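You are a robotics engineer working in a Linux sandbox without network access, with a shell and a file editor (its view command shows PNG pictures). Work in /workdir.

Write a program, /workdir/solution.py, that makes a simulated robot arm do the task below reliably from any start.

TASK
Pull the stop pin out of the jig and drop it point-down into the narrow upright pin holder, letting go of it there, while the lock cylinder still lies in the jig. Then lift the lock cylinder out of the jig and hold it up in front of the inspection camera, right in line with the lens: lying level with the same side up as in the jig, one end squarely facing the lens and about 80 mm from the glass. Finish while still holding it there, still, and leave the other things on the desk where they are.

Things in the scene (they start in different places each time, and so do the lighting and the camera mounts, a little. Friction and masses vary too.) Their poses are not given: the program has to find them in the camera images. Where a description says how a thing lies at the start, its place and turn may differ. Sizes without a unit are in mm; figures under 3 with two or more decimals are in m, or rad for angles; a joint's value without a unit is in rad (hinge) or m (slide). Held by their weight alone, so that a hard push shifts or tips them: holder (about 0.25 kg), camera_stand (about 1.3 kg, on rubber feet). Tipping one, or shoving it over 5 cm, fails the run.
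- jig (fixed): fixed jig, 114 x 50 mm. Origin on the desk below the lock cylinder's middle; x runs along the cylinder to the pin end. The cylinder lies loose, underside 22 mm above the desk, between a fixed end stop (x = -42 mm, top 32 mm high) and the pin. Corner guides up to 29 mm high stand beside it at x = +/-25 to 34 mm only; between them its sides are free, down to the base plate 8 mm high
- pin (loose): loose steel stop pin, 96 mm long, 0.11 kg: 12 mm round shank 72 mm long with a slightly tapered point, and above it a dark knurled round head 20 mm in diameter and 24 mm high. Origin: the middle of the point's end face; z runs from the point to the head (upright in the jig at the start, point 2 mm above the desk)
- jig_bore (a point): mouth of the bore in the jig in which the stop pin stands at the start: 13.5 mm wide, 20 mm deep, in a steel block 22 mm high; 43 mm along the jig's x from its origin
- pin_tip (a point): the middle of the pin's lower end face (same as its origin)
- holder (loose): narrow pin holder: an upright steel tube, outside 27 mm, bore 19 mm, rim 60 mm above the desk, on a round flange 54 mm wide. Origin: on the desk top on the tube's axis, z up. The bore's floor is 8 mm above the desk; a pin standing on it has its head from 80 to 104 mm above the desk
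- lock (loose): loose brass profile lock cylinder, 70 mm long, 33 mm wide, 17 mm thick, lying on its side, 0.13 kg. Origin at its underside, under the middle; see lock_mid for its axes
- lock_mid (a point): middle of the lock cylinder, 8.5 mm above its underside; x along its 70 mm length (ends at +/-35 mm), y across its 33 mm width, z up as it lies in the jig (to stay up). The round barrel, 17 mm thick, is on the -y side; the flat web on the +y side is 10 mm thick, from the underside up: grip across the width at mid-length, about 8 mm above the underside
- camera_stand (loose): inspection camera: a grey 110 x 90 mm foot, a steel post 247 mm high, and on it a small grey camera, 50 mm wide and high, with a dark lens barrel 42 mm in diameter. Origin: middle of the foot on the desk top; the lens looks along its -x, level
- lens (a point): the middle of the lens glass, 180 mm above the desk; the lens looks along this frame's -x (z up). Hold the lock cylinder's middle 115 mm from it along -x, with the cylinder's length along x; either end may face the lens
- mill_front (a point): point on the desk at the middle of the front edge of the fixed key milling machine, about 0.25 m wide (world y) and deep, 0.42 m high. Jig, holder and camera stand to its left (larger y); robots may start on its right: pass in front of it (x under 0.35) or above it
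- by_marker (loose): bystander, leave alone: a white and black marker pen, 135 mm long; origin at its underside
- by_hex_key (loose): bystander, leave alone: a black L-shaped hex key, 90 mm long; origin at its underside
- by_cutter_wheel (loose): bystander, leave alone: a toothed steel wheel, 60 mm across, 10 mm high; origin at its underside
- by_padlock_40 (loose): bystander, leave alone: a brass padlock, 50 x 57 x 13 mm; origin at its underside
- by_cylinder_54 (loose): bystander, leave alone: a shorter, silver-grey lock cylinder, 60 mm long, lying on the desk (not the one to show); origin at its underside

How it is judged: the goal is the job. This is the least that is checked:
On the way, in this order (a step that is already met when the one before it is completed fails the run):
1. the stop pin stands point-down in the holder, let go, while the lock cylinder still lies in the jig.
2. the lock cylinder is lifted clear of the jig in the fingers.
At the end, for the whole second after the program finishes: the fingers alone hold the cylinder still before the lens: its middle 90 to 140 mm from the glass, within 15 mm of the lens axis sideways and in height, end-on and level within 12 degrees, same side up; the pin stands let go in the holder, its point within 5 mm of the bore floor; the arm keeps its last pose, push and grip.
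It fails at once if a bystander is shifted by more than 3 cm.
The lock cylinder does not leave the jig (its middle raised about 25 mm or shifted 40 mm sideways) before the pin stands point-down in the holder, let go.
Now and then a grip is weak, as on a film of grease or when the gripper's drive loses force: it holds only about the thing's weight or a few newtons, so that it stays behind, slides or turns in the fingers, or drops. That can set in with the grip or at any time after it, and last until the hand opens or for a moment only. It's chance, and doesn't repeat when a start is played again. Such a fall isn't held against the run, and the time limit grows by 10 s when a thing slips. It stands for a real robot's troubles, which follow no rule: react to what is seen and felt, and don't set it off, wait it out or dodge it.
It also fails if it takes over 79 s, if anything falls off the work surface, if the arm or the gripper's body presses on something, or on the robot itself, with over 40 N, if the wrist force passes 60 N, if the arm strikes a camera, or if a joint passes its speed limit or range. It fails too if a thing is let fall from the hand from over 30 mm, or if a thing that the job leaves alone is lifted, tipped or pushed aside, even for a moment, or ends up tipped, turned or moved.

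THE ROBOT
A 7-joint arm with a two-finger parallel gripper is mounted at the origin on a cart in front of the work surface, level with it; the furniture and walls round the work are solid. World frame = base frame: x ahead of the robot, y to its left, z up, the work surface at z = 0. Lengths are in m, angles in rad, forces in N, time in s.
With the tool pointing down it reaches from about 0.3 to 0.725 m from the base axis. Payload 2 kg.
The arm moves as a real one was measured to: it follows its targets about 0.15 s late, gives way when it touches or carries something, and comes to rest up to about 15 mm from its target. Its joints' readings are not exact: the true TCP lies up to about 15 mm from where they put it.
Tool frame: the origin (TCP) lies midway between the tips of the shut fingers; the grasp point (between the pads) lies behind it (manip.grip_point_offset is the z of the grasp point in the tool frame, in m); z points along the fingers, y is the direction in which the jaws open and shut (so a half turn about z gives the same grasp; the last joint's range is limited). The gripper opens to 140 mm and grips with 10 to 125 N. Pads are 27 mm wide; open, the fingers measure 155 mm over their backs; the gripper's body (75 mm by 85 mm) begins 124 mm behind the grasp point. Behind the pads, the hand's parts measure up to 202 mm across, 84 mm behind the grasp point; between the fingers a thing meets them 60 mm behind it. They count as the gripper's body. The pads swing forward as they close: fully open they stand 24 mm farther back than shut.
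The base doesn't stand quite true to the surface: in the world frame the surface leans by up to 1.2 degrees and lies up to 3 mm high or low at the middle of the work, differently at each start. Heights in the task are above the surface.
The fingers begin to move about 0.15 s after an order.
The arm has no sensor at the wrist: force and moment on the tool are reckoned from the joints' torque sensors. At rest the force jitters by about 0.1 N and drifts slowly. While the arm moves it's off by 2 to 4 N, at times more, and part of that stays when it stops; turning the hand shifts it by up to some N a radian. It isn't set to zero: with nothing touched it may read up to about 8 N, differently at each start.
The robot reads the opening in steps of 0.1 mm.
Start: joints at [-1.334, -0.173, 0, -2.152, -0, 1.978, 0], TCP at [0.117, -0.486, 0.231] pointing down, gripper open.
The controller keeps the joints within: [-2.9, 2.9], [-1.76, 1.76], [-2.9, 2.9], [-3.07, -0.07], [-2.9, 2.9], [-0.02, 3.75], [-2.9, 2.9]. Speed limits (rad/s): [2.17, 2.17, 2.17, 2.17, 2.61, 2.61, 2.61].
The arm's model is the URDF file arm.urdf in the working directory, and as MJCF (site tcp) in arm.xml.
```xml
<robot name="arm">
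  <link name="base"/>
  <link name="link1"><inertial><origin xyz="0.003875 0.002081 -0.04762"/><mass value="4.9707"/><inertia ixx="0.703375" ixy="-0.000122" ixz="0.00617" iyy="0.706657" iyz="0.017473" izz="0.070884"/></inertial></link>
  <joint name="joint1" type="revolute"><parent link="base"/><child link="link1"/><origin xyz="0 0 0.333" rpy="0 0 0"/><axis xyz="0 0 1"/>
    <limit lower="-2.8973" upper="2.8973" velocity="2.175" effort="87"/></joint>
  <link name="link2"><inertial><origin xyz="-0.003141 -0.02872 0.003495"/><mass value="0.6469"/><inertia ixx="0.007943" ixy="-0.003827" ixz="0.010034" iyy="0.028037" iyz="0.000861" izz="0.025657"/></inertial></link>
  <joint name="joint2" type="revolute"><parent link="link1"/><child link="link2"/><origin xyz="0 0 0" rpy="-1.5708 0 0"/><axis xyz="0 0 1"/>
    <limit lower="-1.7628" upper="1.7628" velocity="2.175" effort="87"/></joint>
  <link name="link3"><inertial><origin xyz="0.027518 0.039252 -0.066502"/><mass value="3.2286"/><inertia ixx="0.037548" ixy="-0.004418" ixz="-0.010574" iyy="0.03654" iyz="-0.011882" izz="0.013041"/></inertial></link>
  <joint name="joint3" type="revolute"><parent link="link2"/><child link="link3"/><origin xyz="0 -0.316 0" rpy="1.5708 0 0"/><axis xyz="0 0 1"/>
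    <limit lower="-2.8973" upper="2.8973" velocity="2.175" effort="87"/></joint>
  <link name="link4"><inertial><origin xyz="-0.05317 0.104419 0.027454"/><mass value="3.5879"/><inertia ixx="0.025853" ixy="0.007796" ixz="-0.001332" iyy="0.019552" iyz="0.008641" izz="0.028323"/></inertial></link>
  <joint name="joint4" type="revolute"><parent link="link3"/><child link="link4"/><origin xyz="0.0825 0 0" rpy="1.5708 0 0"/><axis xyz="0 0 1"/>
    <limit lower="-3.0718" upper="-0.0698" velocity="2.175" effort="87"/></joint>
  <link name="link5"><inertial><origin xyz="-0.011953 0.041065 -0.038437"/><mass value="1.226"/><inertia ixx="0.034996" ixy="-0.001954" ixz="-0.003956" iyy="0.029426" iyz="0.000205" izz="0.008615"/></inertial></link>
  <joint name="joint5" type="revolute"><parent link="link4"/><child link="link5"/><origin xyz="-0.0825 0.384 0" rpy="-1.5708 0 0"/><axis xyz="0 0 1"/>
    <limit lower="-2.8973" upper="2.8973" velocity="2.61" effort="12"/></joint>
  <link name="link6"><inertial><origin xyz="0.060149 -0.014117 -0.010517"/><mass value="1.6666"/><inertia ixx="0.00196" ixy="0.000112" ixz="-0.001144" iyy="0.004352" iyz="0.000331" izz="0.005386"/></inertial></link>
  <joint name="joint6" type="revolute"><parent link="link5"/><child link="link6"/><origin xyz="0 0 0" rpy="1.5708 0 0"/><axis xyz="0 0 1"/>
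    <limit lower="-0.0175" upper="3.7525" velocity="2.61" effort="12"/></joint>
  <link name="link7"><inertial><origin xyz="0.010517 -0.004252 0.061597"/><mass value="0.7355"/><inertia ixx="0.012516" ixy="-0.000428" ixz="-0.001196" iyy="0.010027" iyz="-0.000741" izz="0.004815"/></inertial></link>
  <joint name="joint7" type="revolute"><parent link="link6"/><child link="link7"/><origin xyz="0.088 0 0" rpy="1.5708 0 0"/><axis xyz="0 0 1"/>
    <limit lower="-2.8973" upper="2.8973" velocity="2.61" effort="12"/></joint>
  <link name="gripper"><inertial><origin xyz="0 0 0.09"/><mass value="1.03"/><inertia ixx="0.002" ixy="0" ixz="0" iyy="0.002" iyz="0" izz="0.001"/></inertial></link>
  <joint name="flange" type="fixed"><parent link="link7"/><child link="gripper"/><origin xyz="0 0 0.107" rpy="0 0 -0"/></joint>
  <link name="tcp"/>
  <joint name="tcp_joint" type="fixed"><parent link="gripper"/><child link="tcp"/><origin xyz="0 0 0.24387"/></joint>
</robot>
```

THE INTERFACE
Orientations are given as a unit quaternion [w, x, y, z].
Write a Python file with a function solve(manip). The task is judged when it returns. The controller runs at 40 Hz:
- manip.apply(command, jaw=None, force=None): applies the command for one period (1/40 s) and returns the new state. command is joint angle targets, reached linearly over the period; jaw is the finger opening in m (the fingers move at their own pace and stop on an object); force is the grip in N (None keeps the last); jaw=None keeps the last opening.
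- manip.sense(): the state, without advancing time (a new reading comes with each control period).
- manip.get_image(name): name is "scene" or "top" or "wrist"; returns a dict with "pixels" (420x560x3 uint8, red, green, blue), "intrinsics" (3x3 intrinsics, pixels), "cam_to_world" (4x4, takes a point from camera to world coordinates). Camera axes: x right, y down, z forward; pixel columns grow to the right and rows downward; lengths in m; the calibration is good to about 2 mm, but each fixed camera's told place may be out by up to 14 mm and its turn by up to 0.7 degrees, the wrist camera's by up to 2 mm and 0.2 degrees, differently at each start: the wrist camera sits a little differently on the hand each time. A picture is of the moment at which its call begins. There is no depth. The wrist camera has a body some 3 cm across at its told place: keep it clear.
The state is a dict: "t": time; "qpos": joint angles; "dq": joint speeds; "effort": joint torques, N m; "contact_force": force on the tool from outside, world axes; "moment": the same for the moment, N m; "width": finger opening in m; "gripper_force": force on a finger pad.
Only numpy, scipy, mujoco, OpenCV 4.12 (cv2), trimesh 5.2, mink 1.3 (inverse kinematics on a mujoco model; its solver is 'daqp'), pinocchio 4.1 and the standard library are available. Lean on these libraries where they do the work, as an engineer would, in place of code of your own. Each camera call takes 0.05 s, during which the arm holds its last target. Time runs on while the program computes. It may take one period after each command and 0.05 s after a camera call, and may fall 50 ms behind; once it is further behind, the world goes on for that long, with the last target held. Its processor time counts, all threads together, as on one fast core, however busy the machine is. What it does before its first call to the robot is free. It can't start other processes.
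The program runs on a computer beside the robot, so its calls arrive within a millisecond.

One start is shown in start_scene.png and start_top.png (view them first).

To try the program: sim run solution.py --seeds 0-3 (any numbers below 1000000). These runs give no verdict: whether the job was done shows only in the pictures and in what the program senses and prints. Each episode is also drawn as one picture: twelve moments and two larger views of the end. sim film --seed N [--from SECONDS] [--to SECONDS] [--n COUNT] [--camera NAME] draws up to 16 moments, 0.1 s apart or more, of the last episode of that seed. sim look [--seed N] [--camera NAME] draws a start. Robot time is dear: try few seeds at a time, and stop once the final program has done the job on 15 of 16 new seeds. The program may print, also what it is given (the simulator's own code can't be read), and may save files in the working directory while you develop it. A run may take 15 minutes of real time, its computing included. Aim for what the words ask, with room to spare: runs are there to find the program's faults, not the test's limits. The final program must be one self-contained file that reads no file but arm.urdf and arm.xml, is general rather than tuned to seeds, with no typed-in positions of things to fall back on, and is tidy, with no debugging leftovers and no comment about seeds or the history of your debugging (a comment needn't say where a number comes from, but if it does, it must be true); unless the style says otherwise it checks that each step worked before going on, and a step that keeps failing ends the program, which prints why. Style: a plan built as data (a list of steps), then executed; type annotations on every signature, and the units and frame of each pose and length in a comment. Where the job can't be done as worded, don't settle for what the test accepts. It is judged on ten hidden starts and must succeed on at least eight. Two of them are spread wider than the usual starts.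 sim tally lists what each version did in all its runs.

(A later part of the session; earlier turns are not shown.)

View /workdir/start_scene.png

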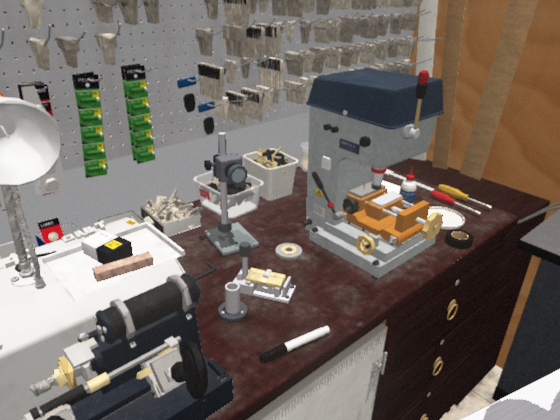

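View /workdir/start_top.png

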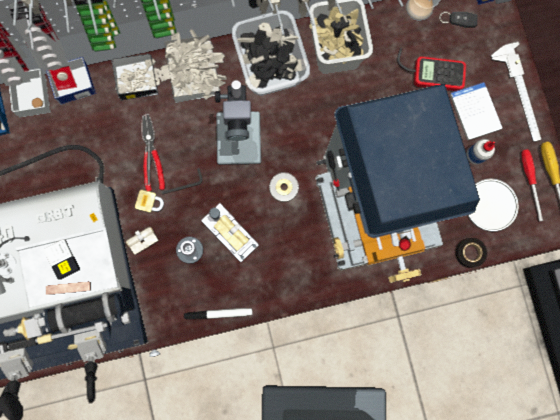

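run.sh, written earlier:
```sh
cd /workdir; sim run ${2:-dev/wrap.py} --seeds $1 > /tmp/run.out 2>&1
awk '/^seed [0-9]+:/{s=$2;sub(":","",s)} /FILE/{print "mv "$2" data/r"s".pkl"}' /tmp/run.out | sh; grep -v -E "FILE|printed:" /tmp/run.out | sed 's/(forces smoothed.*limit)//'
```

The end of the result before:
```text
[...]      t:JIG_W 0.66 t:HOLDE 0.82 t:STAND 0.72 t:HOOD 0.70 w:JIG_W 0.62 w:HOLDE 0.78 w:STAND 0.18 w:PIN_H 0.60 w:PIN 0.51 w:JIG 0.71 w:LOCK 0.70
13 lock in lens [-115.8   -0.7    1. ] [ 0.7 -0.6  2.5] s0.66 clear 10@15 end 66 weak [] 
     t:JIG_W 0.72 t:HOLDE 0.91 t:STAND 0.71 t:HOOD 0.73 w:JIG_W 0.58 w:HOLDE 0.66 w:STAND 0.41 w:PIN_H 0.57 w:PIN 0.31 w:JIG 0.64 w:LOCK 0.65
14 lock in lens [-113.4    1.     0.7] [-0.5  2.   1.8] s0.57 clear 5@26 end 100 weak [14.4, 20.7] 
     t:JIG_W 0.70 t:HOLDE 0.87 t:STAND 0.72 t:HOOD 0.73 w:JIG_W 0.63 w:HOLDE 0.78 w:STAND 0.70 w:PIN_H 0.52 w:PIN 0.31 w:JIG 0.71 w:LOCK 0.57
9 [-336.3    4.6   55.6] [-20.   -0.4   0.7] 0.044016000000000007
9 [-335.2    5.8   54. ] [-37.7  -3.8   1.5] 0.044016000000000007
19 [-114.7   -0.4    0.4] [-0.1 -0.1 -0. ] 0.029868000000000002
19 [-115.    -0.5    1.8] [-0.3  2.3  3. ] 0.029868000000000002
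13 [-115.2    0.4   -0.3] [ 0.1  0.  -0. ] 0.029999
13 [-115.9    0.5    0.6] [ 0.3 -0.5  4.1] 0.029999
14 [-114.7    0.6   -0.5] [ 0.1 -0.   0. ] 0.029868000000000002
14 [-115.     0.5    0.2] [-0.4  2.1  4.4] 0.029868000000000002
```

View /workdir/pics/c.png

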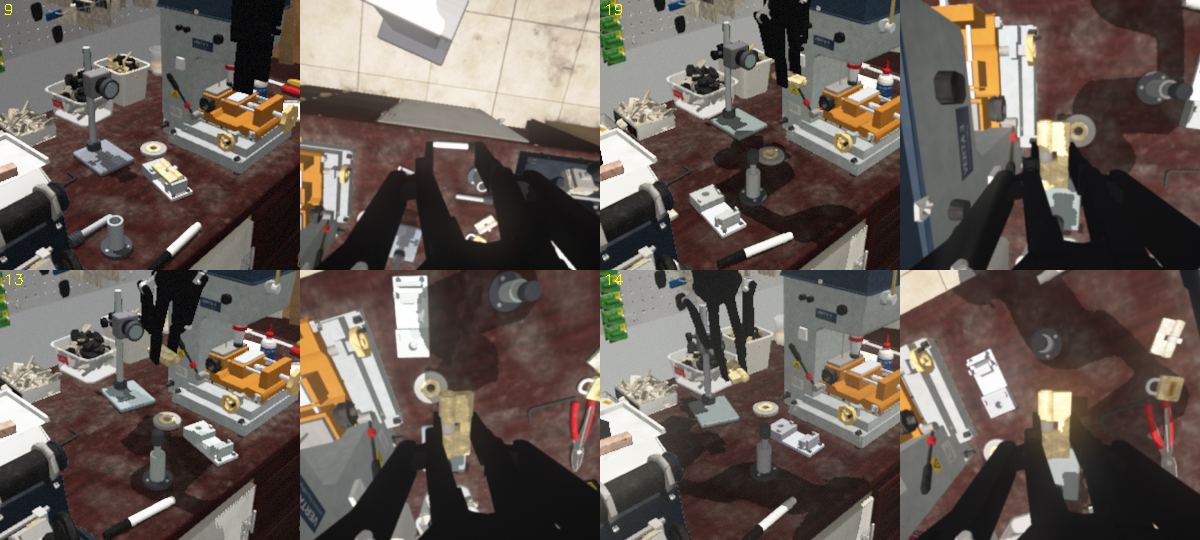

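```bash
cd /workdir; python - <<'E'
import sys;sys.path.insert(0,'dev');from ed import *
e=Ed()
e.rep('''    Step("grip pin"''','''    Step("lay pin clear", Job.lay_pin_clear, "find pin", "find pin", Job.pin_is_handy),
    Step("grip pin"''')
e.save()
import pickle,itertools
for s in (14,10,11,8,19):
    L=pickle.load(open('data/r%d.pkl'%s,'rb'));print(s,[(k,n) for k,n in ((k,len(list(g))) for k,g in itertools.groupby((round(l[1]['gripper_force']),round(l[1]['width']*1000)) for l in L['log'])) if n>5 and k[0]])
E
rmdir data/lk* 2>/dev/null; sh dev/run.sh 9 dev/drop.py; python dev/show.py 9 17 60
```

View /workdir/pics/a.png

```text
14 [((49, 16), 20), ((42, 16), 224), ((43, 16), 14), ((50, 30), 22), ((49, 30), 110), ((49, 30), 39)]
10 [((49, 16), 157), ((50, 15), 413), ((51, 15), 28), ((49, 29), 170)]
11 [((49, 16), 255), ((49, 16), 13), ((50, 30), 126), ((49, 28), 169)]
8 [((49, 16), 248), ((50, 30), 160), ((50, 29), 21), ((49, 29), 158)]
19 [((49, 16), 8), ((5, 18), 6), ((49, 16), 244), ((49, 16), 8), ((50, 30), 204)]
seed 9: ran (50.06 s, 2.36 s of it while the program computed)
  peaks : {'wrist_N': 2.97, 'joint_speed': 0.62}
    CASE ('carry pin', 0.6)
    0.1 s  survey | 1.1 s  pass mill | 4.7 s  look over desk | 6.4 s  look at stand | 8.2 s  find pin | 8.2 s  grip pin | 12.8 s  lift pin | 15.0 s  carry pin | 'carry pin' failed: the pin slipped out of the fingers. | 16.2 s  find pin | 23.0 s  lay pin clear | 36.4 s  grip pin | 41.1 s  lift pin | 43.5 s  carry pin | 'carry pin' failed: the wrist camera does not show the holder where it was. | 47.1 s  carry pin | 'carry pin' failed: the wrist camera does not show the holder where it was. | 47.9 s  carry pin | Giving up: 'carry pin' failed 4 times; the wrist camera does not show the holder where it was.
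seed 9 drawn, picture: /workdir/pics/film_57_9.png
1 run
best 17.0 scene PIN_HEAD 0.08 [572.9 181.5   2.2] [ 3.5 -2.5] tool [  5.  214.4 148.7] [1.3 4.2] w44.0
best 17.0 scene PIN_HEAD 0.50 [422.7 353.7   5.7] [-1.  -3.4] tool [-29.7 -11.5 144.7] [-3.1  2.5] w44.0
best 20.4 top HOLDER 0.84 [424.  356.2 -17.2] [1.6 1.2] tool [165.7 -98.4 316.8] [ 1.8 -0.5] w44.0
best 20.4 scene HOLDER 0.74 [427.7 353.7  -3.5] [0.1 0.3] tool [168.4 -95.  303. ] [-0.  -0.2] w44.0
best 20.4 top PIN_HEAD 0.22 [572.8 181.3   0. ] [-3.9  4.7] tool [234.3 120.2 300.4] [-1.9 -5.8] w44.0
best 20.4 top PIN_HEAD 0.43 [424.3 355.    6. ] [-1.7 -3.4] tool [165.1 -97.7 295.4] [-2.9  2.5] w44.0
best 20.4 top PIN 0.64 [497.9 326.5   8.3] [-15.2  55.2] tool [221.5 -42.6 293.4] [  7.6 -56.8] w44.0
best 20.4 top PIN 0.64 [498.1 326.5   8.3] [-15.4  55.2] tool [221.6 -42.6 293.5] [  7.4 -56.8] w44.0
best 20.4 top PIN 0.49 [475.4 419.8  11.2] [ 11.  -56.2] tool [ 237.3 -137.3  290.6] [-11.9  56. ] w44.0
best 20.4 top PIN 0.64 [497.7 326.3   9. ] [-15.1  55.3] tool [221.3 -42.6 292.7] [  7.8 -56.8] w44.0
best 20.4 top PIN 0.47 [467.4 418.9  18.3] [ 21. -53.] tool [ 229.6 -139.6  283.5] [-1.4 57. ] w44.0
best 20.4 top PIN 0.34 [423.  349.8   0.2] [-0.3  0.1] tool [161.6 -93.4 301.5] [-0.2 -0.2] w44.0
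fit 27.1 wrist PIN 0.48 [497.2 326.    8.9] [-14.7  55.4] tool [84.3  0.8 32.5] [-57.3  -0.5] w44.0
fit 39.0 wrist PIN 0.72 [599.4 359.1   3.7] [-56.9   5.1] tool [24.8 -2.6 85.4] [-39.3   0.5] w44.0
fit 42.0 wrist PIN 0.38 [598.  358.7  12.5] [-57.    4.2] tool [56.1  1.4 62.1] [-39.3   0.8] w12.3
fit 42.1 scene PIN 0.08 [597.5 358.4  12. ] [-57.    4.2] tool [55.3  1.7 62.1] [-39.3   0.8] w12.3
best 42.0 wrist PIN 0.37 [596.5 359.5  13.8] [-57.1   3.5] tool [55.8  0.7 60.1] [-39.6   1.5] w12.3
best 47.1 wrist HOLDER 0.12 [441.6 348.5  24.5] [2.2 3.9] tool [ 89.6   5.5 113.5] [-37.9  -3.6] w12.3
best 47.8 wrist HOLDER 0.13 [441.4 348.5  24.6] [2.4 3.7] tool [ 90.5   5.  113.1] [-37.8  -3.4] w12.3
best 48.6 wrist HOLDER 0.14 [440.4 348.8  22.5] [2.5 3.8] tool [ 91.1   4.8 115.2] [-37.7  -3.5] w12.3
[ -2.8  12.9   8.9  -4.9  15.9  10.3 -21.3  -0.5   0.1   0.1  -1.3   0.   -0.2   6.1   6.   -2.4  -3.4  -0.4  -5.5  -4.3   1.2   5.4   8.9   2.3  -5.5   0.1   5.9  -8.5]
```

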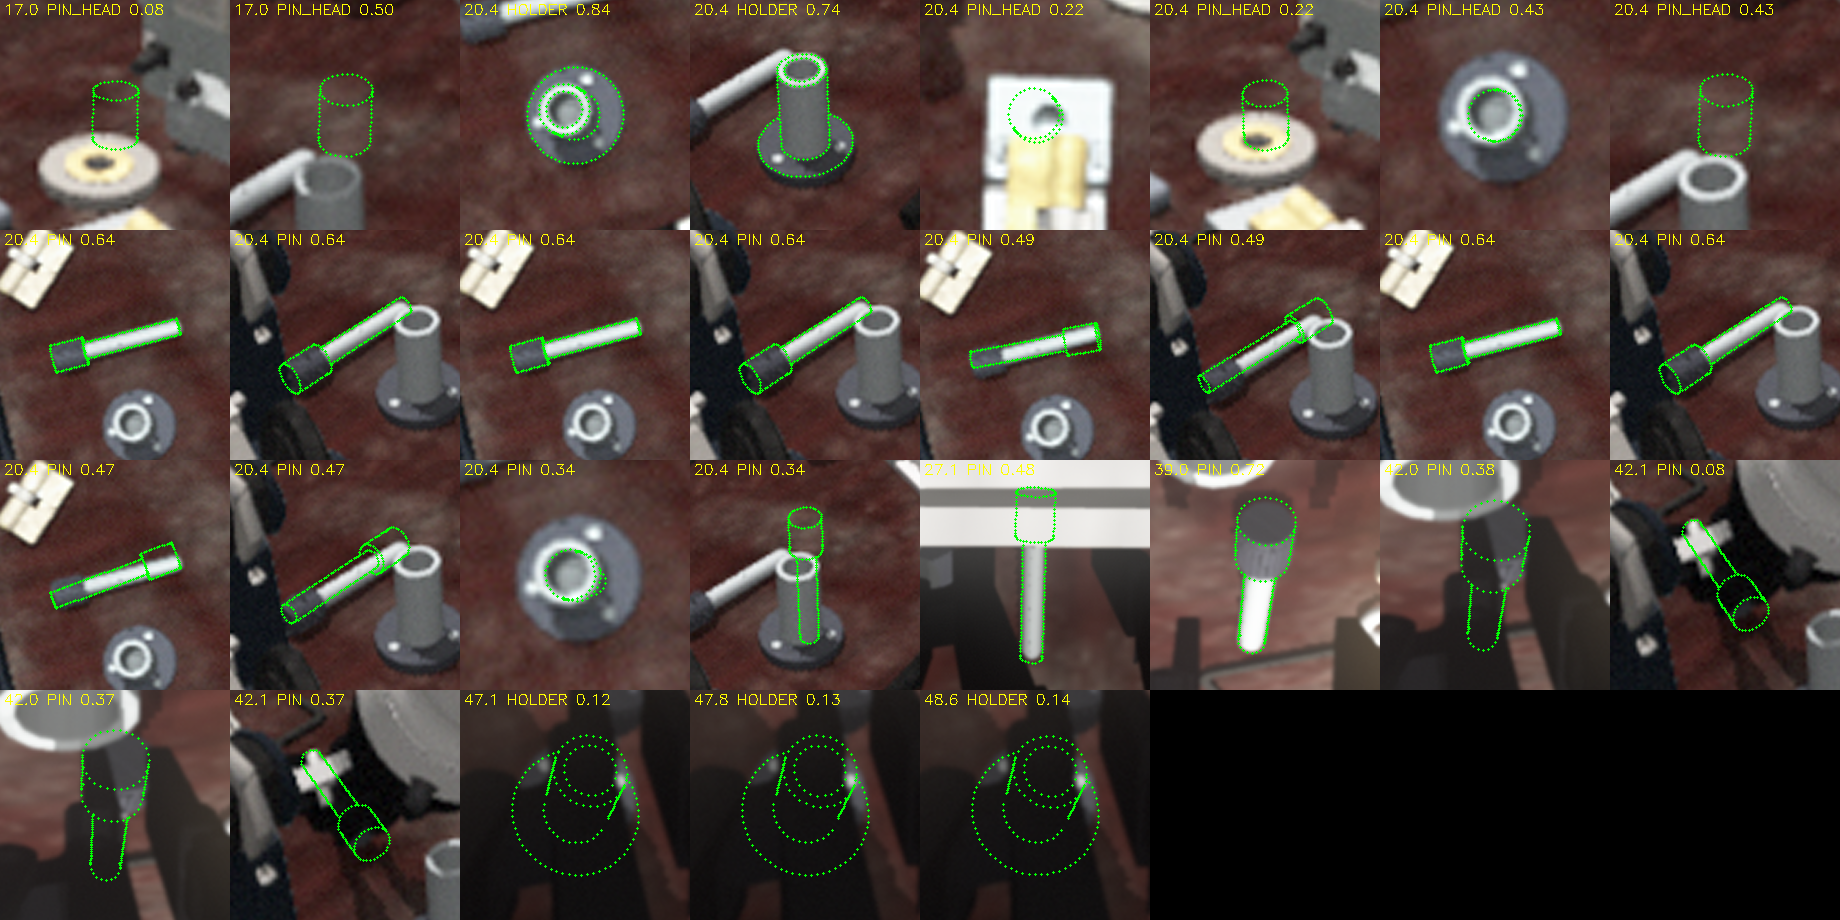

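```bash
cd /workdir; python - <<'E'
import sys;sys.path.insert(0,'dev');from ed import *
e=Ed()
e.rep("0.55 * item.width","0.35 * item.width")
e.rep('''        return self.pin_grasps([(heading(-side * axis), -side * lean, 0.03 * abs(lean - leans[0]))
                                for side in (1, -1) for lean in leans], 0.13)''','''        ways = [(heading(side * axis), side * lean, cost + 0.03 * abs(lean - leans[0])) for lean in leans
                for side, cost in ((1, 0.0), (-1, 0.02))]  # best with the point on the wrist camera's side
        return self.pin_grasps(ways, 0.13)''')
e.rep("for yaw in (-0.1, 0.4, 0.9)","for yaw in (-0.15, 1.15)")
e.rep('''if not self.sight(self.shoot("wrist"), "holder", HOLDER, 20):''','''if not any(self.sight(self.shoot(camera), "holder", HOLDER, 20) for camera in ("wrist", "scene")):''')
e.rep("the wrist camera does not show the holder where it was","the cameras do not show the holder where it was")
e.save()
E
rmdir data/lk* 2>/dev/null; sh dev/run.sh 9 dev/drop.py;echo "[('carry pin',0.3),('carry pin',0.5),('insert pin',0.3)]" > dev/cases; rmdir data/lk*;  sh dev/run.sh 15-17 dev/drop.py; python dev/summ.py 9 15 16 17
```

View /workdir/pics/a.png

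```text
seed 9: ran (64.46 s, 3.81 s of it while the program computed)
  peaks : {'wrist_N': 5.01, 'joint_speed': 0.58}
    CASE ('carry pin', 0.6)
    0.1 s  survey | 1.3 s  pass mill | 4.8 s  look over desk | 6.6 s  look at stand | 8.5 s  find pin | 8.5 s  grip pin | 13.1 s  lift pin | 15.2 s  carry pin | 'carry pin' failed: the pin slipped out of the fingers. | 16.5 s  find pin | 23.4 s  lay pin clear | 35.6 s  grip pin | 39.4 s  lift pin | 41.6 s  carry pin | 45.2 s  insert pin | 48.4 s  release pin | 50.5 s  find lock | 50.5 s  grip lock | 58.4 s  lift lock | 60.7 s  show lock | Done: the pin is in its holder and the lock cylinder is before the lens.
seed 9 drawn, picture: /workdir/pics/film_58_9.png
1 run
seed 15: ran (33.02 s, 2.3 s of it while the program computed)
  peaks : {'wrist_N': 12.41, 'joint_speed': 0.61}
    CASE ('insert pin', 0.3)
    0.1 s  survey | 1.2 s  pass mill | 4.8 s  look over desk | 6.6 s  look at stand | 8.2 s  find pin | 8.2 s  grip pin | 13.0 s  lift pin | 15.0 s  carry pin | 17.3 s  insert pin | 'insert pin' failed: the pin slipped out of the fingers. | 19.5 s  find pin | 21.6 s  find lock | 21.6 s  grip lock | 26.7 s  lift lock | 29.0 s  show lock | Done: the pin is in its holder and the lock cylinder is before the lens.
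seed 16: ran (64.88 s, 6.66 s of it while the program computed)
  peaks : {'wrist_N': 14.35, 'joint_speed': 0.55}
    CASE ('carry pin', 0.3)
    0.1 s  survey | 1.1 s  pass mill | 4.7 s  look over desk | 6.5 s  look at stand | 8.9 s  find pin | 8.9 s  grip pin | 13.7 s  lift pin | 15.9 s  carry pin | 'carry pin' failed: the pin slipped out of the fingers. | 16.9 s  find pin | 23.9 s  lay pin clear | 'lay pin clear' failed: the fingers met something on the way down to the pin. | 27.8 s  find pin | 35.6 s  lay pin clear | 'lay pin clear' failed: the fingers met something on the way down to the pin. | 39.5 s  find pin | 47.6 s  lay pin clear | 'lay pin clear' failed: the fingers met something on the way down to the pin. | 51.5 s  find pin | 59.6 s  lay pin clear | Giving up: 'lay pin clear' failed 4 times; the fingers met something on the way down to the pin.
seed 17: ran (54.14 s, 2.94 s of it while the program computed)
  peaks : {'wrist_N': 4.2, 'joint_speed': 0.65}
    CASE ('carry pin', 0.5)
    0.1 s  survey | 1.0 s  pass mill | 4.6 s  look over desk | 6.4 s  look at stand | 9.2 s  find pin | 9.2 s  grip pin | 14.3 s  lift pin | 16.4 s  carry pin | 'carry pin' failed: the pin slipped out of the fingers. | 17.6 s  find pin | 24.2 s  grip pin | 29.2 s  lift pin | 31.6 s  carry pin | 35.3 s  insert pin | 38.0 s  release pin | 40.0 s  find lock | 40.0 s  grip lock | 47.9 s  lift lock | 50.2 s  show lock | Done: the pin is in its holder and the lock cylinder is before the lens.
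seed 15 drawn, picture: /workdir/pics/film_61_15.png
seed 16 drawn, picture: /workdir/pics/film_61_16.png
seed 17 drawn, picture: /workdir/pics/film_61_17.png
3 run
9 lock in lens [-114.1    1.8    0.3] [0.1 0.5 1.6] s0.57 clear 8@28 end 101 weak [] 
     t:JIG_W 0.64 t:HOLDE 0.84 t:STAND 0.70 t:HOOD 0.77 w:JIG_W 0.61 w:HOLDE 0.79 w:STAND 0.74 w:PIN_H 0.07 w:PIN 0.39 t:PIN_H 0.22 t:PIN 0.37 w:JIG 0.68 w:LOCK 0.54
15 lock in lens [-114.5    1.4    1.4] [-0.1 -0.   0.7] s0.63 clear 9@12 end 60 weak [19.5, 19.5] 
     t:JIG_W 0.69 t:HOLDE 0.88 t:STAND 0.74 t:HOOD 0.72 w:JIG_W 0.62 w:HOLDE 0.75 w:STAND 0.56 w:PIN_H 0.09 w:PIN 0.45 w:JIG 0.65 w:LOCK 0.56
16 lock in lens [-208.2  108.1 -232.8] [89.  -0.3 -0.1] s0.01 clear 15@63 end 15 weak [27.7, 51.5] 
     t:JIG_W 0.67 t:HOLDE 0.84 t:STAND 0.72 t:HOOD 0.76 w:JIG_W 0.63 w:HOLDE 0.04 w:STAND 0.21 w:PIN_H 0.04 w:PIN 0.45 t:PIN_H 0.21 t:PIN 0.29
17 lock in lens [-119.8   -0.1    2.7] [1.2 0.3 3.5] s0.80 clear 25@29 end 101 weak [] 
     t:JIG_W 0.67 t:HOLDE 0.84 t:STAND 0.71 t:HOOD 0.74 w:JIG_W 0.65 w:HOLDE 0.73 w:STAND 0.74 w:PIN_H 0.17 w:PIN 0.45 t:PIN_H 0.20 t:PIN 0.37 w:JIG 0.73 w:LOCK 0.75
```

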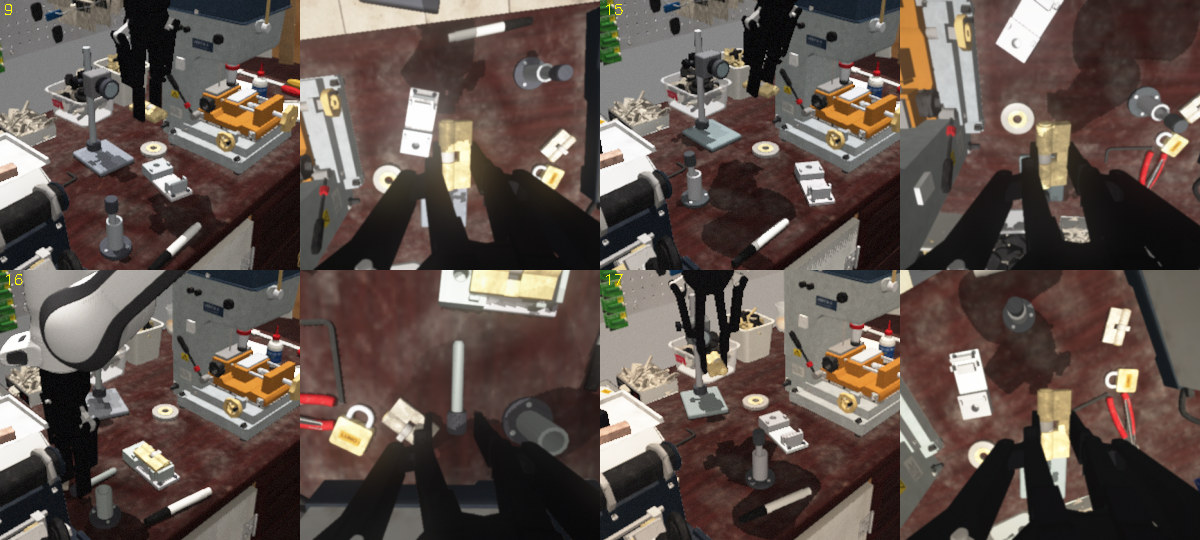

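```bash
cd /workdir; python - <<'E'
import sys;sys.path.insert(0,'dev');from ed import *
e=Ed()
e.rep('''

class Option(''','''# Ways to take them after a fall, with the fingers only just open, the better ones first.
FALLEN_PIN = STOP_PIN._replace(opening=0.032)
FALLEN_PIN_HOLDS = [STOP_PIN._replace(handle=(0, 0, z), width=0.012, opening=0.024) for z in (0.054, 0.03)] + [FALLEN_PIN]
FALLEN_LOCK_HOLDS = [CYLINDER._replace(handle=(x, 0, -0.001), opening=0.046) for x in (0, 0.018, -0.018)]


class Option(''')
e.rep('''    def grasp(self''','''    def bare_desk(self, points: Array) -> Array:
        """How far (px, first top picture) each point (m, world frame) lies from anything but the reddish desk."""
        top = self.first_top.view
        room = cv2.distanceTransform(np.uint8(top.colours[..., 1] > 0.2 * top.colours[..., 0]), cv2.DIST_L2, 3)
        return top.sample(room, top.project(points)[:, None])

    def finger_room(self, hold: Item) -> float:
        """The share of the fingers' footprint beside the resting item that is bare desk; -1 if they were stopped there."""
        if hold.handle in self.blocked:
            return -1.0
        at = self.rest_pose()
        beside = pose(carry(at, hold.handle), heading(at[:3, hold.length_axis]))  # world frame
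        footprint = [(x, side * (hold.opening / 2 + y), 0)  # m, in that frame
                     for x in np.linspace(-0.016, 0.016, 5) for y in (0, 0.006, 0.012) for side in (1, -1)]
        return float(np.mean(self.bare_desk(carry(beside, footprint)) > 0))

    def grasp(self''')
e.rep('''        self.pin_placed = False
''','''        self.blocked: set[tuple[float, float, float]] = set()  # handles that the fingers could not get down to
        self.pin_placed = False
''')
e.rep('''                raise Lost(f"the fingers met''','''                self.blocked.add(item.handle)
                raise Lost(f"the fingers met''')
e.between("    def pin_grasps","    def pin_is_upright",'''    def pin_grasps(self, hold: Item, ways: Iterable[tuple[float, float, float]], rise: float) -> list[Pose]:
        """Tool poses (world frame) `rise` (m) above and at the pin, for the best yaw, pitch (rad, jig frame) and cost."""
        grasps = [(self.grasp(hold, yaw, pitch), cost) for yaw, pitch, cost in ways]
        return self.choose(Option([(moved(grasp, rise * UP), hold.opening), (grasp, hold.opening)], cost)
                           for grasp, cost in grasps)

    def lying_pin_grasps(self, hold: Item, leans: Sequence[float]) -> list[Pose]:
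        """The same for a lying pin, the fingers leaning towards its point by one of `leans` (rad), best the first."""
        axis = self.resting[:3, 2]  # jig frame
        ways = [(heading(side * axis), side * lean, cost + 0.03 * abs(lean - leans[0])) for lean in leans
                for side, cost in ((1, 0.0), (-1, 0.02))]  # best with the point on the wrist camera's side
        return self.pin_grasps(hold, ways, 0.13)

''')
e.between('''        try:
            return self.pin_placed or''',"    def lay_pin_clear",'''        if self.pin_placed or self.pin_is_upright():
            return True
        try:
            return self.finger_room(FALLEN_PIN) > 0.9 and bool(self.lying_pin_grasps(FALLEN_PIN, STANDING_UP_LEANS))
        except StepFailed:
            return False

''')
e.between("        self.take(STOP_PIN, *self.lying_pin_grasps((0.0","    def grip_pin",'''        hold = max(FALLEN_PIN_HOLDS, key=self.finger_room)
        self.take(hold, *self.lying_pin_grasps(hold, (0.0, -0.25, 0.25, -0.5)), 0.04)
        self.carry_to(hold, moved(self.arm.tool, 0.1 * UP), 0.25, rest=0)
        desk, spine = self.estimate.desk(), np.outer(np.linspace(0.02, 0.11, 6), UP)  # spine: m, pin frame
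        spots = [desk @ spot @ pose(yaw=np.pi + yaw) @ hold.lying  # world frame
                 for spot in grid((0.44, 0.64), (0.12, 0.42), 0.02, 0) for yaw in (-0.15, 1.15)]
        room = self.bare_desk(np.vstack([carry(at, spine) for at in spots])).reshape(len(spots), -1).min(axis=1)
        tools = [spots[i] @ np.linalg.inv(self.held) for i in np.argsort(-room)[:20]]
        _, down = self.choose(Option([(moved(tool, 0.1 * UP), hold.width), (tool, hold.opening)], 0.001 * rank)
                              for rank, tool in enumerate(tools))
        self.set_rest_pose(down @ self.held)
        self.put_down(hold)
        self.blocked.clear()
        self.back_off(hold)

''')
e.rep("self.pin_grasps(ways, 0.075)","self.pin_grasps(STOP_PIN, ways, 0.075)")
e.rep("self.take(STOP_PIN, *self.lying_pin_grasps(STANDING_UP_LEANS)","self.take(FALLEN_PIN, *self.lying_pin_grasps(FALLEN_PIN, STANDING_UP_LEANS)")
e.rep("self.arm.opening < STOP_PIN.opening - 0.002","self.arm.opening < item.width + 0.003")
e.rep('''        options, axis = [], self.resting[:3, 0]  # jig frame
''','''        hold = CYLINDER if np.allclose(self.resting, LOCK_IN_JIG) else max(FALLEN_LOCK_HOLDS, key=self.finger_room)
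        options, axis = [], self.resting[:3, 0]  # axis: jig frame
''')
e.rep("self.grasp(CYLINDER, heading","self.grasp(hold, heading")
e.rep('''[(above, CYLINDER.opening), (grasp, CYLINDER.opening),
                     (above, CYLINDER.width), (shown, CYLINDER.width)]''','''[(above, hold.opening), (grasp, hold.opening), (above, hold.width), (shown, hold.width)]''')
e.rep("self.take(CYLINDER, *self","self.take(hold, *self")
e.rep('''            failing = self.grip_failing(CYLINDER, second) or creep > 0.0012
''','''            recognised = score(self.views("wrist"), LOCK, self.arm.tool @ second) > GLIMPSED
            failing = self.grip_failing(CYLINDER, second) or creep > 0.0012 or not recognised
''')
e.rep("the lock cylinder was slipping in the fingers","the lock cylinder did not sit firmly in the fingers")
e.save()
E
cat > dev/t10.py <<'E'
import sys,pickle;sys.path[:0]=['.','dev']
from solution import *;from viz import *
I=[]
F=pose((0,-.008,0),roll=-.355)@pose((0,.008,0),pitch=np.pi)
for sd in (5,8,11):
    L=pickle.load(open('data/r%s.pkl'%sd,'rb'));fs=[f for f in L['fits'] if f[1]=='LOCK' and f[7]=='best'];i=max((i for i,f in enumerate(fs) if L['ims'][f[0]]['name']=='top'),key=lambda i:fs[i][4])
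    vs=[View(L['ims'][f[0]],f[2]) for f in fs[i:i+2]];P=fs[i][3]
    ms=[fit(vs,LOCK,P@X,loose(.005,.001,.03,.1)) for X in (np.eye(4),F,pose(yaw=np.pi),pose(yaw=np.pi)@F)];print(sd,[round(m.score,3) for m in ms])
E
python dev/t10.py; echo "[('carry pin',0.3)]" > dev/cases; rmdir data/lk*;  sh dev/run.sh 16 dev/drop.py; echo "[('lift lock',1.7),('show lock',0.1),('show lock',1.5),('show lock',1.5)]" > dev/cases; rmdir data/lk*;  sh dev/run.sh 20-23 dev/drop.py; python dev/summ.py 16 20 21 22 23
```

View /workdir/pics/a.png

```text
5 [0.796, 0.795, 0.692, 0.681]
8 [0.799, 0.789, 0.701, 0.691]
11 [0.803, 0.8, 0.686, 0.677]
seed 16: ran (67.25 s, 4.22 s of it while the program computed)
  peaks : {'wrist_N': 6.12, 'joint_speed': 0.66}
    CASE ('carry pin', 0.3)
    0.1 s  survey | 1.3 s  pass mill | 4.8 s  look over desk | 6.7 s  look at stand | 9.1 s  find pin | 9.1 s  grip pin | 13.8 s  lift pin | 16.0 s  carry pin | 'carry pin' failed: the pin slipped out of the fingers. | 16.9 s  find pin | 24.0 s  lay pin clear | 36.4 s  grip pin | 41.3 s  lift pin | 44.0 s  carry pin | 47.5 s  insert pin | 50.1 s  release pin | 52.1 s  find lock | 52.1 s  grip lock | 60.8 s  lift lock | 63.1 s  show lock | Done: the pin is in its holder and the lock cylinder is before the lens.
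seed 16 drawn, picture: /workdir/pics/film_62_16.png
1 run
seed 20: ran (51.48 s, 3.91 s of it while the program computed)
  peaks : {'wrist_N': 6.46, 'joint_speed': 0.56}
    CASE ('show lock', 1.5)
    0.1 s  survey | 1.3 s  pass mill | 4.9 s  look over desk | 6.8 s  look at stand | 9.4 s  find pin | 9.4 s  grip pin | 14.4 s  lift pin | 16.5 s  carry pin | 18.4 s  insert pin | 21.1 s  release pin | 23.1 s  find lock | 23.1 s  grip lock | 28.4 s  lift lock | 30.7 s  show lock | 'show lock' failed: the lock cylinder slipped out of the fingers. | 33.3 s  find lock | 40.2 s  grip lock | 45.4 s  lift lock | 47.8 s  show lock | Done: the pin is in its holder and the lock cylinder is before the lens.
seed 21: ran (61.03 s, 6.63 s of it while the program computed)
  peaks : {'wrist_N': 18.91, 'joint_speed': 0.57}
    CASE ('show lock', 0.1)
    0.1 s  survey | 1.2 s  pass mill | 4.8 s  look over desk | 6.7 s  look at stand | 9.0 s  find pin | 9.0 s  grip pin | 13.7 s  lift pin | 15.9 s  carry pin | 17.8 s  insert pin | 21.0 s  release pin | 23.0 s  find lock | 23.0 s  grip lock | 27.9 s  lift lock | 30.2 s  show lock | 'show lock' failed: the lock cylinder slipped out of the fingers. | 31.0 s  find lock | 37.9 s  grip lock | 'grip lock' failed: the fingers met something on the way down to the lock cylinder. | 41.8 s  find lock | 49.2 s  grip lock | 'grip lock' failed: the arm has no clear way to get there. | 49.5 s  find lock | 54.2 s  grip lock | 'grip lock' failed: the arm has no clear way to get there. | 54.5 s  find lock | 59.4 s  grip lock | Giving up: 'grip lock' failed 4 times; the arm has no clear way to get there.
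seed 22: ran (57.88 s, 4.4 s of it while the program computed)
  peaks : {'wrist_N': 38.1, 'joint_speed': 0.55}
    CASE ('lift lock', 1.7)
    0.1 s  survey | 1.2 s  pass mill | 4.8 s  look over desk | 6.7 s  look at stand | 8.3 s  find pin | 8.3 s  grip pin | 12.3 s  lift pin | 14.4 s  carry pin | 16.4 s  insert pin | 19.2 s  release pin | 21.1 s  find lock | 21.1 s  grip lock | 26.1 s  lift lock | 28.4 s  show lock | 'show lock' failed: the lock cylinder slipped out of the fingers. | 28.5 s  find lock | 35.3 s  grip lock | 'grip lock' failed: the fingers met something on the way down to the lock cylinder. | 39.0 s  find lock | 46.3 s  grip lock | 51.7 s  lift lock | 54.0 s  show lock | Done: the pin is in its holder and the lock cylinder is before the lens.
seed 23: ran (50.82 s, 3.84 s of it while the program computed)
  peaks : {'wrist_N': 5.98, 'joint_speed': 0.58}
    CASE ('show lock', 1.5)
    0.1 s  survey | 1.3 s  pass mill | 4.9 s  look over desk | 6.8 s  look at stand | 8.6 s  find pin | 8.6 s  grip pin | 13.3 s  lift pin | 15.4 s  carry pin | 17.2 s  insert pin | 20.0 s  release pin | 22.0 s  find lock | 22.0 s  grip lock | 26.8 s  lift lock | 29.0 s  show lock | 'show lock' failed: the lock cylinder slipped out of the fingers. | 31.5 s  find lock | 38.7 s  grip lock | 44.0 s  lift lock | 46.2 s  show lock | Done: the pin is in its holder and the lock cylinder is before the lens.
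seed 20 drawn, picture: /workdir/pics/film_66_20.png
seed 21 drawn, picture: /workdir/pics/film_66_21.png
seed 22 drawn, picture: /workdir/pics/film_66_22.png
seed 23 drawn, picture: /workdir/pics/film_66_23.png
4 run
16 lock in lens [-115.     0.     0.6] [0.7 0.1 3.3] s0.57 clear 28@28 end 101 weak [] 
     t:JIG_W 0.67 t:HOLDE 0.84 t:STAND 0.72 t:HOOD 0.76 w:JIG_W 0.63 w:HOLDE 0.03 w:STAND 0.21 w:PIN_H 0.05 w:PIN 0.44 t:PIN_H 0.21 t:PIN 0.26 w:JIG 0.65 w:LOCK 0.54
20 lock in lens [-115.6   -7.8    0.4] [1.7 2.  4. ] s0.61 clear 28@22 end 103 weak [] 
     t:JIG_W 0.67 t:HOLDE 0.86 t:STAND 0.75 t:HOOD 0.67 w:JIG_W 0.66 w:HOLDE 0.01 w:STAND 0.24 w:PIN_H 0.65 w:PIN 0.41 w:JIG 0.71 w:LOCK 0.02 t:LOCK 0.06
21 lock in lens [-417.2   -9.5  128.8] [31.8  1.2  0.4] s0.07 clear -3@42 end 207 weak [] 
     t:JIG_W 0.67 t:HOLDE 0.85 t:STAND 0.72 t:HOOD 0.75 w:JIG_W 0.63 w:HOLDE 0.84 w:STAND 0.57 w:PIN_H 0.59 w:PIN 0.45 w:JIG 0.67 w:LOCK 0.04 t:LOCK 0.08
22 lock in lens [-116.4    4.2   -1.1] [-2.4  0.3 -0.8] s0.23 clear 23@20 end 94 weak [] 
     t:JIG_W 0.70 t:HOLDE 0.83 t:STAND 0.78 t:HOOD 0.80 w:JIG_W 0.64 w:HOLDE 0.84 w:STAND 0.48 w:PIN_H 0.68 w:PIN 0.52 w:JIG 0.66 w:LOCK 0.11 t:LOCK 0.17
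23 lock in lens [-117.9    6.7    0.7] [179.9  -0.8   1.7] s0.65 clear 19@46 end 22 weak [] 
     t:JIG_W 0.63 t:HOLDE 0.86 t:STAND 0.76 t:HOOD 0.68 w:JIG_W 0.61 w:HOLDE 0.79 w:STAND 0.15 w:PIN_H 0.72 w:PIN 0.47 w:JIG 0.70 w:LOCK 0.04 t:LOCK 0.03
```

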